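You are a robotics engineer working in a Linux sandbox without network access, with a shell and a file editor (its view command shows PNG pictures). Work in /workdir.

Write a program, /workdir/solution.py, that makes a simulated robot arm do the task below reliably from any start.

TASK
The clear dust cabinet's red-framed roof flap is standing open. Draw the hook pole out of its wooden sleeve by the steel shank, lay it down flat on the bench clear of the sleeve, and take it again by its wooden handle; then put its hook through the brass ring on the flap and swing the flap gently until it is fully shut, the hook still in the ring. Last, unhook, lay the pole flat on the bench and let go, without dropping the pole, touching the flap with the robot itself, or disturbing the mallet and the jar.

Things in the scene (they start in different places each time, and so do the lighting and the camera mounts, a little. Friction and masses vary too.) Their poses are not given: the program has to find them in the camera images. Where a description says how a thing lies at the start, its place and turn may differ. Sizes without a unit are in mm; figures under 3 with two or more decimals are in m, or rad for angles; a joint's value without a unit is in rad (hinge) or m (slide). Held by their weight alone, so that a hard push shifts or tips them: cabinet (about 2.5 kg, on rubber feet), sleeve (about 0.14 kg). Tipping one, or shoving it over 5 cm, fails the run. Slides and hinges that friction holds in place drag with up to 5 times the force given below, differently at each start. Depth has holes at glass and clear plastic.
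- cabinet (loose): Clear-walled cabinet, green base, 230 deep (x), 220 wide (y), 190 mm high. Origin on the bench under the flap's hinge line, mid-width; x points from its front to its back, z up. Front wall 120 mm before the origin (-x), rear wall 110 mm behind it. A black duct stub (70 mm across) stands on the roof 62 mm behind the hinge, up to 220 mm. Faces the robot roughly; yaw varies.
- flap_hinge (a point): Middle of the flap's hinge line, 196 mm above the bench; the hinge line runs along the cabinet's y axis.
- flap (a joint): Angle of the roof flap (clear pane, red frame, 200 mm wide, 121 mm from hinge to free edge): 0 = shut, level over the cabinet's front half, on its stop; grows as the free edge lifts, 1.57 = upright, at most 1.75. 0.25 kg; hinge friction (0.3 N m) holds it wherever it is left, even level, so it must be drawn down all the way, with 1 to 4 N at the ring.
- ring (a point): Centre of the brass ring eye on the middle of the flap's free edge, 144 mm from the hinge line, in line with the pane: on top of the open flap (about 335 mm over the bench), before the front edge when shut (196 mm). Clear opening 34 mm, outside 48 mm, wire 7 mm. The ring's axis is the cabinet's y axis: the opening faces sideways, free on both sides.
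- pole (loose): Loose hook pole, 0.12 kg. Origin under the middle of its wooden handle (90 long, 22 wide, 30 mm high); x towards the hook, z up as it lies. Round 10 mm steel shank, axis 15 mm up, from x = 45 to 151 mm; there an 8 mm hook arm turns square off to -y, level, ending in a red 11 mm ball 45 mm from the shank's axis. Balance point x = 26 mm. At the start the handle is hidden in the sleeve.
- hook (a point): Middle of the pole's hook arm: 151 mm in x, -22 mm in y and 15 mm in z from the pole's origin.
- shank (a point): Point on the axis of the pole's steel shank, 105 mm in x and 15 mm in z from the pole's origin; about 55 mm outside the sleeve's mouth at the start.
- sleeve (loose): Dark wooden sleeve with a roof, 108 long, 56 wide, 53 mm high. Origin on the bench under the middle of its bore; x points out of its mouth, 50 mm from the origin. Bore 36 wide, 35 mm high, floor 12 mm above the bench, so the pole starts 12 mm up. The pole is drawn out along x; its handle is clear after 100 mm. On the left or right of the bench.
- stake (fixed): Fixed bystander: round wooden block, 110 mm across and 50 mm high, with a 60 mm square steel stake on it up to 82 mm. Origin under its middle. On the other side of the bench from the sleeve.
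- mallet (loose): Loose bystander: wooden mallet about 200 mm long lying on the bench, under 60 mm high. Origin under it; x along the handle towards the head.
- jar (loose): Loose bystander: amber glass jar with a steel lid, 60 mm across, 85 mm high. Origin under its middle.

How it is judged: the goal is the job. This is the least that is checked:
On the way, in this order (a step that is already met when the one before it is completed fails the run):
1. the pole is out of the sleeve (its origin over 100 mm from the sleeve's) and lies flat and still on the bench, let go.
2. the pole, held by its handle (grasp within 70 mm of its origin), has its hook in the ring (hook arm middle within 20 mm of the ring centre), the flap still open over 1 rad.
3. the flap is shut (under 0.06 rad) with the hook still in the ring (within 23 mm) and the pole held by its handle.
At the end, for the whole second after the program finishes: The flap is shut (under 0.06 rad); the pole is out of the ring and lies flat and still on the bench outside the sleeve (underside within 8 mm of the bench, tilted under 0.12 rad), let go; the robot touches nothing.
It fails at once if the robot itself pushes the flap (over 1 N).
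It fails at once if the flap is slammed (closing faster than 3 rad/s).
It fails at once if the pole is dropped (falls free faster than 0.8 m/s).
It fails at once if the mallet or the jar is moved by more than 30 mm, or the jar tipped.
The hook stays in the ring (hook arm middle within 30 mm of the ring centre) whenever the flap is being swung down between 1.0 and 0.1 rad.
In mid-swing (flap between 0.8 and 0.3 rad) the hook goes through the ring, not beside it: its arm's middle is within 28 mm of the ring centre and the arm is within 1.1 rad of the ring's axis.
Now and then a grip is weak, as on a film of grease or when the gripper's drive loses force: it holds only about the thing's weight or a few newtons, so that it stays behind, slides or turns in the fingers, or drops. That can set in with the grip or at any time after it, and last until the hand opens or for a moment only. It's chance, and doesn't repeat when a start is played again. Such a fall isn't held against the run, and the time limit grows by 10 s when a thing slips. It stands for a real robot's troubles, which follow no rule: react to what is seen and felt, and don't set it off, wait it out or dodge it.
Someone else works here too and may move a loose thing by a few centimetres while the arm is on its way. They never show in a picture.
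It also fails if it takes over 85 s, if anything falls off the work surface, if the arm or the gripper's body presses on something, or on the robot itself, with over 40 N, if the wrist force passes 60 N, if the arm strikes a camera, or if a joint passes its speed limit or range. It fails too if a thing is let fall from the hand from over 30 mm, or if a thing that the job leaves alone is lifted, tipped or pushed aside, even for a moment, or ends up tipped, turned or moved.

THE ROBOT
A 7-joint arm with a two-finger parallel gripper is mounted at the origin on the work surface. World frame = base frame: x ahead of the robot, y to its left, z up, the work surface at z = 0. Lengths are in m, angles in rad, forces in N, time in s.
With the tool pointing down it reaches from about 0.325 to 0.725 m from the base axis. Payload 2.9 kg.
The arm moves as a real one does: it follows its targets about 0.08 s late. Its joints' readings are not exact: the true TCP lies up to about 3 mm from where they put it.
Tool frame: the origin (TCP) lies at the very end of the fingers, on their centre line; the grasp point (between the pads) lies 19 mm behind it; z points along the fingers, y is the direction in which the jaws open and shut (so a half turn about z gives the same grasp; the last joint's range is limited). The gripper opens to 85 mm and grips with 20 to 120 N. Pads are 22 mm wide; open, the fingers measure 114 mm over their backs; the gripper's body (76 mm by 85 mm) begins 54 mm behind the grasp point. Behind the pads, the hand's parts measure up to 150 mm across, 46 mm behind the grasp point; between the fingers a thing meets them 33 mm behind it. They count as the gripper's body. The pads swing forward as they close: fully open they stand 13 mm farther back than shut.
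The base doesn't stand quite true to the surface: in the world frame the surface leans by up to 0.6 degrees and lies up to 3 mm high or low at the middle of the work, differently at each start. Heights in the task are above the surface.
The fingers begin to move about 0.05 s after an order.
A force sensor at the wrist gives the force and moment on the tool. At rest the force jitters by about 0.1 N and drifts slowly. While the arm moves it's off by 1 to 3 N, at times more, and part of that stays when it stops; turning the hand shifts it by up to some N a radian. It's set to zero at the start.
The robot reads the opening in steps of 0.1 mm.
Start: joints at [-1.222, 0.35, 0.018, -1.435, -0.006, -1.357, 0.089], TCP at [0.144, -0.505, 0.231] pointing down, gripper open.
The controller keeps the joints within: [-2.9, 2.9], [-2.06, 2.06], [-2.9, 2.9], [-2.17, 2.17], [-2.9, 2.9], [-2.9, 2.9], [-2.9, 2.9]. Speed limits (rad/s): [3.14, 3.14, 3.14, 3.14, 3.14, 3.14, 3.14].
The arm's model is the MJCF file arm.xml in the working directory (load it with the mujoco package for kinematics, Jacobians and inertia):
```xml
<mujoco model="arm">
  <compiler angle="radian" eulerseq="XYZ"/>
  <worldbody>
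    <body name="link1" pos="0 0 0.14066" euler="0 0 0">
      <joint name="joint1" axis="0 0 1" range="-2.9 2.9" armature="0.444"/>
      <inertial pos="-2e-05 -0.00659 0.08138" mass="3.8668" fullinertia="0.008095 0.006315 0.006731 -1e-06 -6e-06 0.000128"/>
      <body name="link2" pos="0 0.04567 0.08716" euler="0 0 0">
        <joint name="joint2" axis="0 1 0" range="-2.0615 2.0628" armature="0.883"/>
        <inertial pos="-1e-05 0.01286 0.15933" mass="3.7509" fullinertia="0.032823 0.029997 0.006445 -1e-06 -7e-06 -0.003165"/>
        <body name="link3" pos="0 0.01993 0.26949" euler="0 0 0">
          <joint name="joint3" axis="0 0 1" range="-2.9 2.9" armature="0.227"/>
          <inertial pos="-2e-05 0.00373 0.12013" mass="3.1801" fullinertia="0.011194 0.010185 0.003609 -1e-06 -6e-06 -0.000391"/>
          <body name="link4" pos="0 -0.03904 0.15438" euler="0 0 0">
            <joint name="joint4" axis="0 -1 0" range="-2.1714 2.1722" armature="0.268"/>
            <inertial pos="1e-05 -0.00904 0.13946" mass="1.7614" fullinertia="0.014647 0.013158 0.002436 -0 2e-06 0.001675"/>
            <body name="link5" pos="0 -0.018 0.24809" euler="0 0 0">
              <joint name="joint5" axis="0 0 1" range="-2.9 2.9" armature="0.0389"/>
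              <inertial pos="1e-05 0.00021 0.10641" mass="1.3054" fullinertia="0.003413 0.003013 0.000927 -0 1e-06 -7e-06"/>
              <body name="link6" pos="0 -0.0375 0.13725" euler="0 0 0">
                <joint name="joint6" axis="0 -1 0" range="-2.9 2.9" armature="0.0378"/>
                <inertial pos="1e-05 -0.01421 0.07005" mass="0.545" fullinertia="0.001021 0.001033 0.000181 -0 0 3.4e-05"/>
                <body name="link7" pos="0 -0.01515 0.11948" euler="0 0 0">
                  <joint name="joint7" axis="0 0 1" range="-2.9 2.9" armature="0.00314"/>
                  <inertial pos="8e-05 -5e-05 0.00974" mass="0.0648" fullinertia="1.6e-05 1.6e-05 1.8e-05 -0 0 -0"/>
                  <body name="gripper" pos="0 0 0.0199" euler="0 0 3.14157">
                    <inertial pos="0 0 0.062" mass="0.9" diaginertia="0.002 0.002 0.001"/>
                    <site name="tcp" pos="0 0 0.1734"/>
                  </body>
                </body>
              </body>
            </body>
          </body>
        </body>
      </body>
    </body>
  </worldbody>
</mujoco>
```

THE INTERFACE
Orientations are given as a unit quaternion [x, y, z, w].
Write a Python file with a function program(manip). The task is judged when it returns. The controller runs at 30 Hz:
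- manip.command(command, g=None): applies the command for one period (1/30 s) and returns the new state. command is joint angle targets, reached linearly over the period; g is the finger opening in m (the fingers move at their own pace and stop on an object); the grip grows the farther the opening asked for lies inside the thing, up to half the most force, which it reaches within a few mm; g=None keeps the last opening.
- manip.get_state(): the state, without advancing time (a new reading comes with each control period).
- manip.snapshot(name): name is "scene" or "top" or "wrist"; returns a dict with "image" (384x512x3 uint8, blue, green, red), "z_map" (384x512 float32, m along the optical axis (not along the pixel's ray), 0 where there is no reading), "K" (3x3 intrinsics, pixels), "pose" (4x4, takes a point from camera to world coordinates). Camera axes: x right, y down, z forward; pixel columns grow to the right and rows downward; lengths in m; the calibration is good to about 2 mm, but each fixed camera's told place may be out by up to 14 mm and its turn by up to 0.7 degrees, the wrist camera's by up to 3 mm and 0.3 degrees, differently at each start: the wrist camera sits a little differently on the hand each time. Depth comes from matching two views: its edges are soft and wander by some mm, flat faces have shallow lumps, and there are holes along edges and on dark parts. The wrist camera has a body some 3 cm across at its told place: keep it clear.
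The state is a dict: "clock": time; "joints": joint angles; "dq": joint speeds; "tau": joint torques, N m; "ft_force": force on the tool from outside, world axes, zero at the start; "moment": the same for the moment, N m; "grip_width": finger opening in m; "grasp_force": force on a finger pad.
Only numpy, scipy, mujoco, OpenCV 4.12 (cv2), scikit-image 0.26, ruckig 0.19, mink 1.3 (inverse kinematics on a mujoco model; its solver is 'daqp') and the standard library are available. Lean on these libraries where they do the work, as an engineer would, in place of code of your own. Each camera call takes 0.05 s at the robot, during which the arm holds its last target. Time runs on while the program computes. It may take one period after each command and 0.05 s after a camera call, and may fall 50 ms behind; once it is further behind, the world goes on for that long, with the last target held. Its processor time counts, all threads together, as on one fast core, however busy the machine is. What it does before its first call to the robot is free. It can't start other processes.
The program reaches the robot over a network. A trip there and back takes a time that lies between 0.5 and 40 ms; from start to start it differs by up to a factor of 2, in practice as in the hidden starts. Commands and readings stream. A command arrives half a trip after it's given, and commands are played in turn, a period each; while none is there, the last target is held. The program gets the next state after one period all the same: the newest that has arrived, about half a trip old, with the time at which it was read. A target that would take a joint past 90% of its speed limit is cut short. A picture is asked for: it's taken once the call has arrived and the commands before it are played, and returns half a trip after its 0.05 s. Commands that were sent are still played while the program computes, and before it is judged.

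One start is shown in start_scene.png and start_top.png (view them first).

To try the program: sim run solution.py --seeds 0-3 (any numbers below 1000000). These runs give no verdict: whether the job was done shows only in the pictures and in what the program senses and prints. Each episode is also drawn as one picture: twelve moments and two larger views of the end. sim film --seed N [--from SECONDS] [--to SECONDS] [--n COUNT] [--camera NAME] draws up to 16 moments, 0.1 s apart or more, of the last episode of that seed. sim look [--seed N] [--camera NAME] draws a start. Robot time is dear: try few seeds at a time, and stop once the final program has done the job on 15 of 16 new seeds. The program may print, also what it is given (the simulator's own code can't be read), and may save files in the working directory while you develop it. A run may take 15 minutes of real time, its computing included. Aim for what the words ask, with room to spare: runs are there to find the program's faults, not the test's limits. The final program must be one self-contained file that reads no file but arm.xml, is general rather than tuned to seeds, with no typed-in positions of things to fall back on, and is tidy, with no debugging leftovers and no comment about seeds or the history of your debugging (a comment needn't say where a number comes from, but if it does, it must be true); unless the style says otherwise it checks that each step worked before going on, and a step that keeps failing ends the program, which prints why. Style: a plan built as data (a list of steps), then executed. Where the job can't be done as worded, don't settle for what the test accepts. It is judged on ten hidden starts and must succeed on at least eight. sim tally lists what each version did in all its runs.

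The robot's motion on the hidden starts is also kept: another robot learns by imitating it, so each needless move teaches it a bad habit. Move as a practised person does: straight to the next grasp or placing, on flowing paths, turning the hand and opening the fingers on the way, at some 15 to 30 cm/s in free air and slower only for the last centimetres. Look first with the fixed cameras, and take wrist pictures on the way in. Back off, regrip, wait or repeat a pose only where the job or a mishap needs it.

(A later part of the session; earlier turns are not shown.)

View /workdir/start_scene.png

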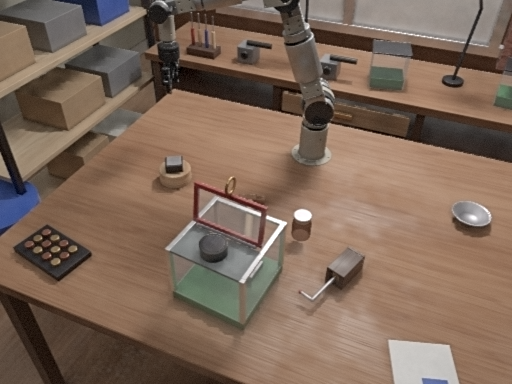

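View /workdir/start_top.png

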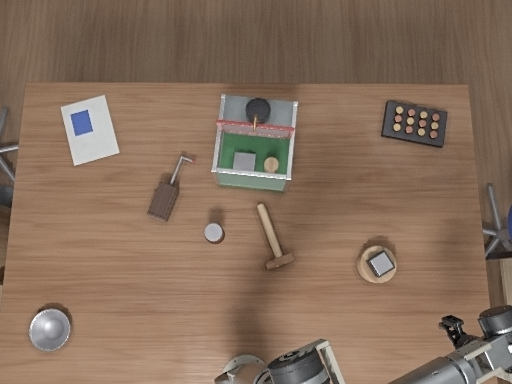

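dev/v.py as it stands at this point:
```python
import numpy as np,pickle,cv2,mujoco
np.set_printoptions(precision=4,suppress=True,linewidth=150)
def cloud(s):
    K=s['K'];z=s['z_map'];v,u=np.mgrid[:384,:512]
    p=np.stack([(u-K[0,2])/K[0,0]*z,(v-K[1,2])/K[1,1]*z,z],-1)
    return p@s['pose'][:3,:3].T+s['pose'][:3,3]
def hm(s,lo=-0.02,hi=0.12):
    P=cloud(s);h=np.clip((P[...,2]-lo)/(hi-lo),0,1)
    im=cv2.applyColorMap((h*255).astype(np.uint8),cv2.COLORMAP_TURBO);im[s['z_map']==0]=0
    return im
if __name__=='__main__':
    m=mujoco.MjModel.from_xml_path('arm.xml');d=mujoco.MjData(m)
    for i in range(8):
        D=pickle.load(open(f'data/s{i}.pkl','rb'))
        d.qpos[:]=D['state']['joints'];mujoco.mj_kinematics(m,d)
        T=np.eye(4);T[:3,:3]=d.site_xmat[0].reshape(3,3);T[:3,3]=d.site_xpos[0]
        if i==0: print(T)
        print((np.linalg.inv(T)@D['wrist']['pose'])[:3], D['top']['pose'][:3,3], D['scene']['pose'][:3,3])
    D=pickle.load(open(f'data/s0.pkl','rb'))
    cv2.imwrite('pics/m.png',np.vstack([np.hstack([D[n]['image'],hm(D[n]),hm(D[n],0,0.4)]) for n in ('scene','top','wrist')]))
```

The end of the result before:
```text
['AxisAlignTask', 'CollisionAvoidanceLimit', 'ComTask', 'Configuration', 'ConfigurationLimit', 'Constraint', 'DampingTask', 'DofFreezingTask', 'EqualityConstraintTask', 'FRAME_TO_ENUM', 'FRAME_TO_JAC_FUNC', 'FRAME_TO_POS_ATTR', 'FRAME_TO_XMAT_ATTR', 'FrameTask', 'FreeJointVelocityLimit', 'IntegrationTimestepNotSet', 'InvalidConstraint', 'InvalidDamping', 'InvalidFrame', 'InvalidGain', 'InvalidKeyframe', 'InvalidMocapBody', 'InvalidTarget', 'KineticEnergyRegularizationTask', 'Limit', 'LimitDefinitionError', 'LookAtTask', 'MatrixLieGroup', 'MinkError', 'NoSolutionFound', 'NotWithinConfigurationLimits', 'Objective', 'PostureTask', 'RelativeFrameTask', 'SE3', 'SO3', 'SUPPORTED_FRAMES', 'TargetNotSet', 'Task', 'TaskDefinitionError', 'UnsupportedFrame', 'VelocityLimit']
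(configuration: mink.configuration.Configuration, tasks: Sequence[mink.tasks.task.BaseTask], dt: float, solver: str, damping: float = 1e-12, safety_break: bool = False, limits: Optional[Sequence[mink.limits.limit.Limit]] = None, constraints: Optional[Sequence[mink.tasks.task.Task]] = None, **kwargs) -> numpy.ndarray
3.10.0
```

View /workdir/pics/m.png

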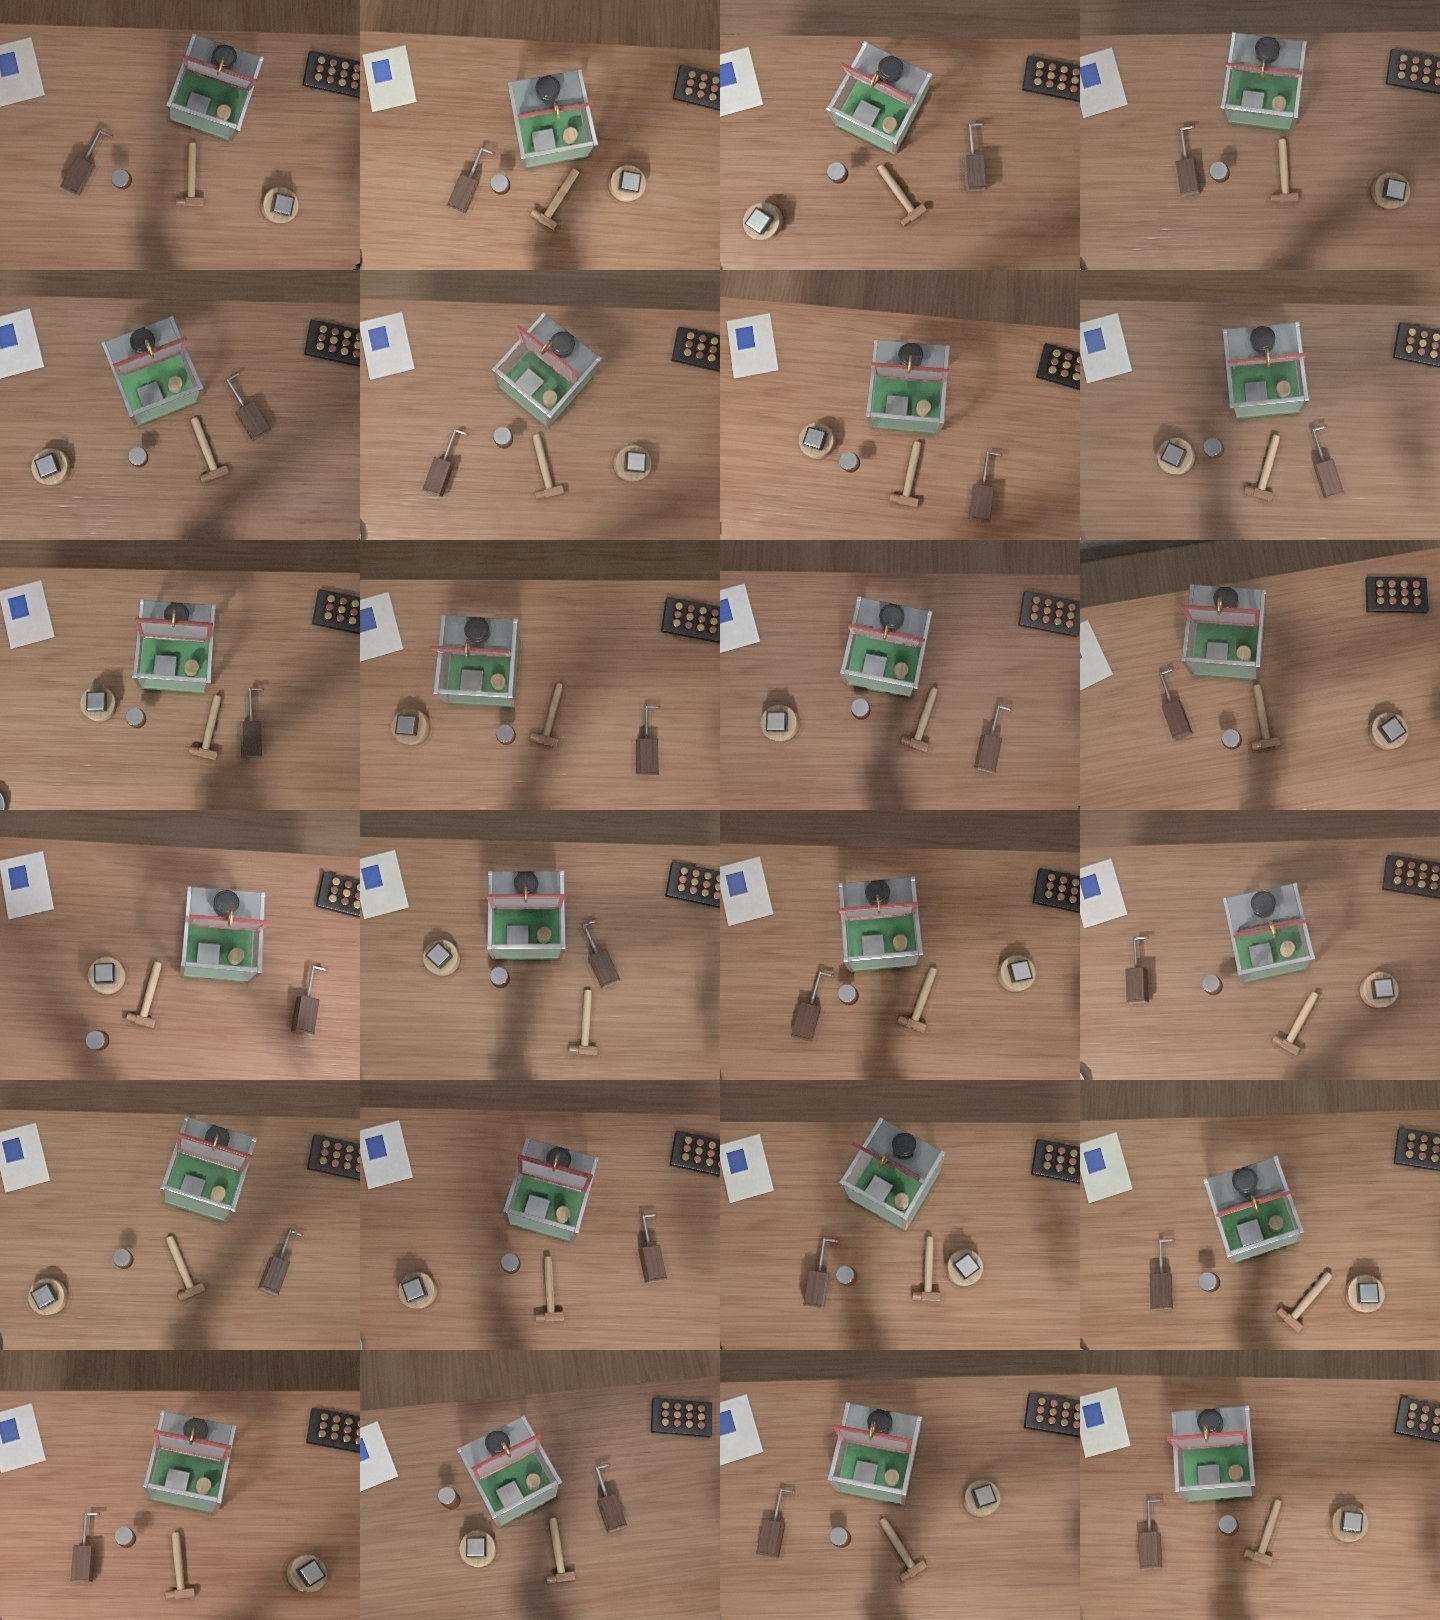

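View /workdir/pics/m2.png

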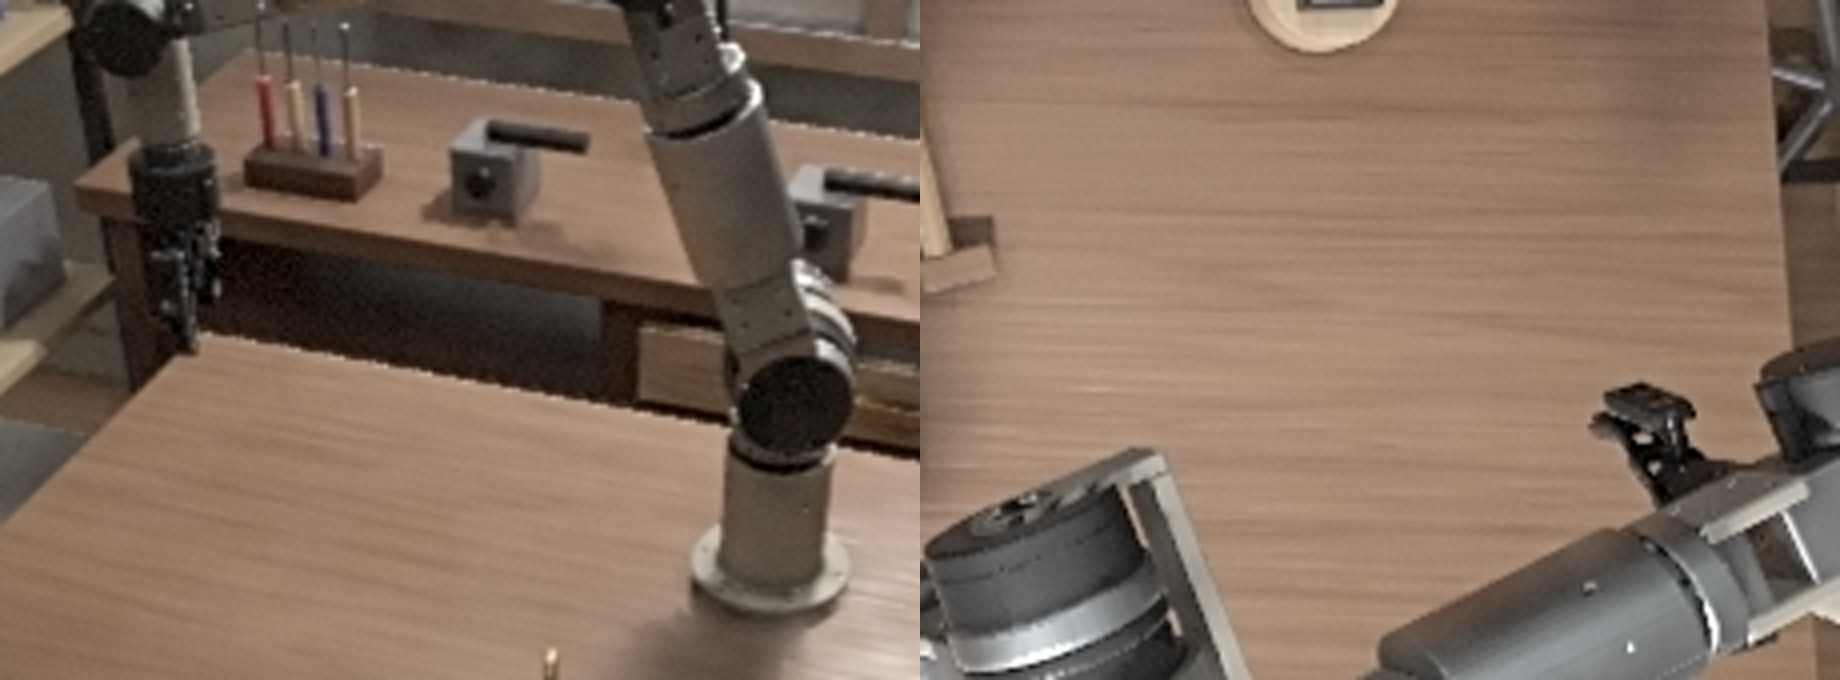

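```bash
cd /workdir; cat > dev/core0.py <<'E'
import cv2, mink, mujoco, numpy as np, ruckig
from scipy.spatial.transform import Rotation
DT=1/30
def pose(p=(0,0,0),yaw=0.,pitch=0.,roll=0.):
    T=np.eye(4);T[:3,:3]=Rotation.from_euler('ZYX',[yaw,pitch,roll]).as_matrix();T[:3,3]=p;return T
DOWN=pose(roll=np.pi)
def cloud(s):
    K=s['K'];z=s['z_map'];v,u=np.mgrid[:384,:512]
    p=np.stack([(u-K[0,2])/K[0,0]*z,(v-K[1,2])/K[1,1]*z,z],-1)
    return p@s['pose'][:3,:3].T+s['pose'][:3,3]
def coarse(s):
    P=cloud(s);ok=s['z_map']>0
    Q=P[ok&(abs(P[...,2])<0.04)&(P[...,0]>0.1)&(P[...,0]<0.85)&(abs(P[...,1])<0.6)][::7];w=np.ones(len(Q),bool)
    for it in range(4):
        A=np.c_[Q[:,:2],np.ones(len(Q))];c=np.linalg.lstsq(A[w],Q[w,2],rcond=None)[0];r=Q[:,2]-A@c;w=abs(r)<2.5*r[w].std()
    H=P[...,2]-P[...,0]*c[0]-P[...,1]*c[1]-c[2]
    m=((H>0.04)&(H<0.1)&ok&(P[...,0]>0.2)&(abs(P[...,1])<0.55)).astype(np.uint8)
    n,l,st,_=cv2.connectedComponentsWithStats(m)
    for k in range(1,n):
        if 400<st[k,4]<800 and abs(np.percentile(H[l==k],90)-0.055)<0.006:
            X=P[l==k][:,:2];c0=X.mean(0);a=np.linalg.svd(X-c0,full_matrices=False)[2][0];a*=np.sign(a[0])
            sl=(c0,np.arctan2(a[1],a[0]))
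    m=(H>0.285)&(H<0.33)&ok&(P[...,0]>0.45)&(abs(P[...,1])<0.3)
    X=P[m][:,:2];c0=X.mean(0);a=np.linalg.svd(X-c0,full_matrices=False)[2][0];a*=np.sign(a[1])
    return sl,(c0,np.arctan2(-a[0],a[1]))
class Arm:
    def __init__(s,manip):
        s.model=mujoco.MjModel.from_xml_path('arm.xml');s.cfg=mink.Configuration(s.model)
        s.task=mink.FrameTask('tcp','site',1.0,0.3);s.post=mink.PostureTask(s.model,[0,0,0.01,0,0,0,0]);s.post.set_target(np.zeros(7))
        s.lim=[mink.ConfigurationLimit(s.model)]
        s.m=manip;s.cfg.update(manip.get_state()['joints']);s.T=s.cfg.get_transform_frame_to_world('tcp','site').as_matrix();s.log=[]
    def go(s,T,dur,g=None,snap=None):
        A=s.T;w=Rotation.from_matrix(T[:3,:3]@A[:3,:3].T).as_rotvec();n=int(dur/DT);out=[]
        for i in range(1,n+1):
            u=i/n;u=u*u*(3-2*u);X=np.eye(4);X[:3,3]=A[:3,3]+u*(T-A)[:3,3];X[:3,:3]=Rotation.from_rotvec(w*u).as_matrix()@A[:3,:3]
            s.task.set_target(mink.SE3.from_matrix(X))
            for k in range(2): s.cfg.integrate_inplace(mink.solve_ik(s.cfg,[s.task,s.post],1.0,'daqp',damping=1e-3,limits=s.lim),1.0)
            st=s.m.command(s.cfg.q.copy(),g);s.log.append((st,s.cfg.q.copy(),X))
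            if snap and i==int(n*snap): out.append(s.m.snapshot('wrist'))
        s.T=T;return out
E
cat dev/core0.py > dev/p1.py; cat >> dev/p1.py <<'E'
import pickle
def program(manip):
    top=manip.snapshot('top');(sc,sy),(fc,fy)=coarse(top);print(sc,sy,fc,fy)
    a=Arm(manip);S={}
    G=pose((*sc,0),sy)
    a.go(pose((0.35,-0.2 if sc[1]<0 else 0,0.33),sy)@DOWN,1.6,0.035)
    S['m1']=a.go(G@pose((0.085,0,0.14))@DOWN,1.6,snap=0.8)[0]
    a.go(a.T,0.3);S['a']=manip.snapshot('wrist')
    S['m2']=a.go(G@pose((0.095,0,0.065))@DOWN,0.8,snap=0.5)[0]
    a.go(a.T,0.3);S['b']=manip.snapshot('wrist')
    a.go(G@pose((0.04,0,0.36))@DOWN,1.2)
    C=pose((*fc,0.34),fy)
    a.go(C@pose((-0.15,0.07,0.06),pitch=-0.7)@DOWN,1.8)
    a.go(a.T,0.3);S['c']=manip.snapshot('wrist')
    a.go(C@pose((-0.115,0.022,0.0),pitch=-0.61)@DOWN,0.8)
    a.go(a.T,0.3);S['d']=manip.snapshot('wrist');S['top']=top;S['scene']=manip.snapshot('scene');S['top2']=manip.snapshot('top')
    pickle.dump((S,a.log),open('data/w%d.pkl'%int(sc[0]*1000),'wb'))
E
sim run dev/p1.py --seeds 0-1; ls data
```

```text
seed 0: ran (10.9 s)
  peaks (forces smoothed over 0.04 s; joint_speed as a share of its limit): {'wrist_N': 3.44, 'joint_speed': 0.38}
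  printed:
    [0.50331965 0.30770204] -0.3865936622181825 [0.73481956 0.06587123] 0.2449281345592953
seed 1: ran (10.93 s)
  peaks (forces smoothed over 0.04 s; joint_speed as a share of its limit): {'wrist_N': 2.91, 'joint_speed': 0.28}
  printed:
    [ 0.38697137 -0.36480642] -0.027100727112068356 [0.58618246 0.09213634] 0.2007088616575485
seed 0 drawn, picture: /workdir/pics/film_10_0.png
seed 1 drawn, picture: /workdir/pics/film_10_1.png
2 run
s0.pkl
s1.pkl
s2.pkl
s3.pkl
s4.pkl
s5.pkl
s6.pkl
s7.pkl
w386.pkl
w503.pkl
```

```bash
cd /workdir; cat > dev/v3.py <<'E'
import sys;sys.path.insert(0,'dev')
from v import *
S,log=pickle.load(open('data/w503.pkl','rb'))
S2,log2=pickle.load(open('data/w386.pkl','rb'))
cv2.imwrite('pics/m.png',np.vstack([np.hstack([S[k]['image'],hm(S[k],-0.01,0.06),S2[k]['image'],hm(S2[k],-0.01,0.06)]) for k in ('m1','a','m2','b')]))
cv2.imwrite('pics/m2.png',np.vstack([np.hstack([S[k]['image'],hm(S[k],0.15,0.38),S2[k]['image'],hm(S2[k],0.15,0.38)]) for k in ('c','d','top2')]))
for st,q,X in log[::8]: print(round(st['clock'],2),q,(st['joints']-q).round(3),st['ft_force'].round(1),st['moment'].round(2),st['grip_width'])
E
python dev/v3.py
```

View /workdir/pics/m.png

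View /workdir/pics/m2.png

View /workdir/pics/film_10_0.png

```text
0.09 [-1.2213  0.3488  0.0201 -1.4358 -0.0054 -1.3563  0.0897] [-0.002  0.001  0.002  0.001 -0.001 -0.     0.001] [-0.  -0.1  0.1] [ 0.    0.   -0.01] 0.085344
0.36 [-1.1501  0.2567  0.0164 -1.5353 -0.0028 -1.3489  0.0749] [-0.04   0.046 -0.003  0.054 -0.004 -0.003  0.006] [-1.7  1.6  1. ] [-0.05  0.03 -0.01] 0.054096
0.62 [-0.9903  0.0728  0.0445 -1.7021 -0.0022 -1.3661  0.0863] [-0.069  0.068 -0.015  0.064 -0.004  0.015 -0.01 ] [-2.4  0.4 -1.4] [-0.04  0.01 -0.  ] 0.035056
0.89 [-0.7491 -0.1051  0.1147 -1.8148  0.0128 -1.4306  0.1742] [-0.095  0.053 -0.029  0.036 -0.013  0.03  -0.039] [-1.9 -2.  -2.3] [ 0.    0.03 -0.  ] 0.035056
1.16 [-0.4627 -0.1788  0.1942 -1.8166  0.0348 -1.5001  0.3227] [-0.097  0.008 -0.025 -0.005 -0.012  0.025 -0.052] [0.5 0.3 0.7] [-0.03  0.01 -0.01] 0.035056
1.43 [-0.1961 -0.1472  0.2097 -1.7453  0.0307 -1.5401  0.4492] [-0.082 -0.026  0.004 -0.03   0.     0.013 -0.034] [-0.6 -0.6 -2.6] [0.04 0.03 0.01] 0.035056
1.69 [-0.0271 -0.11    0.1387 -1.6991  0.0153 -1.5514  0.4971] [-0.04  -0.019  0.037 -0.011  0.007  0.005 -0.005] [-0.7  0.4 -0.3] [0.05 0.03 0.01] 0.035056
1.96 [ 0.084  -0.0499  0.0987 -1.6885  0.005  -1.5027  0.5689] [-0.044 -0.039  0.004 -0.007  0.003 -0.028 -0.028] [-0.2 -4.   0.2] [-0.2   0.05  0.01] 0.035056
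2.23 [ 0.2073  0.0832  0.0922 -1.6486 -0.0077 -1.4102  0.6871] [-0.048 -0.064 -0.001 -0.022  0.006 -0.039 -0.038] [-2.4 -1.2  0.9] [-0.03  0.06  0.03] 0.035056
2.49 [ 0.325   0.2716  0.0815 -1.544  -0.0225 -1.3268  0.7956] [-0.043 -0.08   0.002 -0.046  0.006 -0.03  -0.031] [-3.1 -0.2 -0.6] [-0.03  0.05  0.01] 0.035056
2.76 [ 0.4132  0.471   0.0678 -1.382  -0.032  -1.2895  0.8692] [-0.023 -0.078  0.009 -0.063  0.004 -0.012 -0.018] [ 0.8  2.2 -2. ] [-0.    0.04  0.01] 0.035056
3.09 [ 0.4674  0.6285  0.0542 -1.2195 -0.0331 -1.2944  0.907 ] [-0.009 -0.05   0.009 -0.048 -0.     0.001 -0.004] [-2.6  0.4  2.8] [-0.11  0.17  0.02] 0.035056
3.36 [ 0.4931  0.6865  0.0322 -1.1518 -0.0212 -1.3036  0.9102] [-0.01  -0.014  0.013 -0.012 -0.011  0.005  0.006] [-0.6 -0.7 -0.6] [0.02 0.03 0.  ] 0.035056
3.62 [ 0.5028  0.6898  0.0147 -1.1475 -0.0097 -1.3044  0.9033] [ 0.003 -0.004  0.006 -0.002 -0.004  0.001  0.003] [-1.9  0.5 -0.8] [0.06 0.08 0.02] 0.035056
3.96 [ 0.5047  0.7101  0.0054 -1.1656 -0.0037 -1.2659  0.8965] [ 0.002 -0.011  0.003  0.016 -0.002 -0.024  0.003] [-1.2  0.6  0.5] [ 0.    0.02 -0.  ] 0.035056
4.29 [ 0.5012  0.7495  0.0012 -1.1954 -0.0009 -1.1967  0.889 ] [ 0.003 -0.014  0.001  0.011 -0.001 -0.025  0.002] [-1.2  0.1  1.5] [0.   0.02 0.  ] 0.035056
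4.56 [ 0.4986  0.7726  0.0003 -1.208  -0.0002 -1.161   0.8855] [ 0.001 -0.003  0.     0.002 -0.    -0.007  0.001] [-0.6  0.6 -1. ] [-0.01  0.03  0.01] 0.035056
4.83 [ 0.4987  0.7727  0.0002 -1.208  -0.0001 -1.161   0.8855] [-0.  0.  0.  0. -0. -0.  0.] [-1.2 -0.2 -0. ] [-0.01  0.03  0.01] 0.035056
5.16 [ 0.5052  0.7363  0.0002 -1.1923 -0.0001 -1.2129  0.892 ] [-0.007  0.03   0.    -0.016 -0.     0.035 -0.005] [-2.3 -1.2 -3.9] [ 0.    0.01 -0.  ] 0.035056
5.42 [ 0.5213  0.6519  0.0048 -1.1171 -0.003  -1.3726  0.9124] [-0.018  0.037 -0.005 -0.041  0.003  0.068 -0.009] [-1.4 -0.2 -1.4] [-0.07 -0.01  0.01] 0.035056
5.69 [ 0.5382  0.5933  0.0167 -0.9608 -0.0094 -1.5874  0.9386] [-0.015  0.02  -0.01  -0.068  0.009  0.081 -0.01 ] [-0.1  0.2  2.7] [-0.02  0.03  0.01] 0.035056
5.96 [ 0.5529  0.5896  0.0259 -0.7776 -0.0147 -1.7744  0.958 ] [-0.007  0.001 -0.006 -0.066  0.009  0.061 -0.006] [0.2 0.7 1.3] [ 0.04  0.04 -0.  ] 0.035056
6.22 [ 0.5623  0.5909  0.012  -0.7349 -0.0108 -1.8108  0.9509] [-0.005  0.001  0.007  0.002  0.003 -0.003  0.008] [-1.4 -0.4  0.7] [0.01 0.05 0.  ] 0.035056
6.49 [ 0.5658  0.5168 -0.0159 -0.8525 -0.035  -1.7088  0.8677] [-0.001  0.04   0.01   0.055  0.015 -0.046  0.036] [-2.3  0.2 -1.3] [0.01 0.05 0.  ] 0.035056
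6.76 [ 0.5544  0.3888 -0.0351 -1.0472 -0.0845 -1.5291  0.7332] [ 0.009  0.054  0.006  0.076  0.022 -0.073  0.049] [-1.3 -0.5  0.3] [0.02 0.14 0.01] 0.035056
7.03 [ 0.516   0.2445 -0.043  -1.2578 -0.1274 -1.3127  0.569 ] [ 0.02   0.055  0.002  0.076  0.016 -0.083  0.056] [-1.2 -1.   0.3] [-0.02  0.23  0.01] 0.035056
7.29 [ 0.4474  0.1173 -0.0472 -1.4376 -0.1294 -1.0988  0.376 ] [ 0.03   0.045  0.001  0.062 -0.002 -0.078  0.063] [-2.2 -0.8 -1.1] [-0.06  0.33  0.02] 0.035056
7.56 [ 0.3645  0.0313 -0.0515 -1.5566 -0.0748 -0.9309  0.1669] [ 0.032  0.028  0.001  0.038 -0.027 -0.058  0.06 ] [-0.7 -0.  -1.3] [-0.12  0.4   0.01] 0.035056
7.83 [ 0.2974 -0.0082 -0.0461 -1.6101 -0.0086 -0.8457  0.0158] [ 0.023  0.012 -0.008  0.016 -0.023 -0.027  0.029] [-0.8  0.  -1.3] [-0.13  0.45  0.01] 0.035056
8.09 [ 0.2684 -0.0147 -0.0235 -1.6177 -0.0003 -0.8386 -0.    ] [ 0.004  0.003 -0.014  0.003 -0.002 -0.003 -0.006] [-1.3 -0.4 -0.2] [-0.13  0.44  0.01] 0.035056
8.43 [ 0.2494 -0.0049 -0.0142 -1.615   0.0082 -0.8382 -0.013 ] [ 0.012 -0.01   0.003 -0.003 -0.007 -0.001  0.009] [-1.3 -1.  -0.4] [-0.13  0.46  0.  ] 0.035056
8.69 [ 0.2008  0.0622 -0.0163 -1.5873  0.0505 -0.8386 -0.081 ] [ 0.02  -0.03   0.004 -0.016 -0.016  0.     0.026] [-1.6 -1.2 -0.7] [-0.13  0.44  0.02] 0.035056
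8.96 [ 0.1507  0.1317 -0.0102 -1.5543  0.0822 -0.8432 -0.1391] [ 0.014 -0.02  -0.004 -0.011 -0.008  0.005  0.016] [-1.7 -2.2 -0.9] [-0.13  0.42  0.  ] 0.035056
9.22 [ 0.1386  0.1433 -0.0045 -1.5487  0.0855 -0.8443 -0.1474] [-0.006  0.    -0.01  -0.    -0.     0.001 -0.   ] [-1.4 -2.6 -1. ] [-0.21  0.4  -0.06] 0.035056
```

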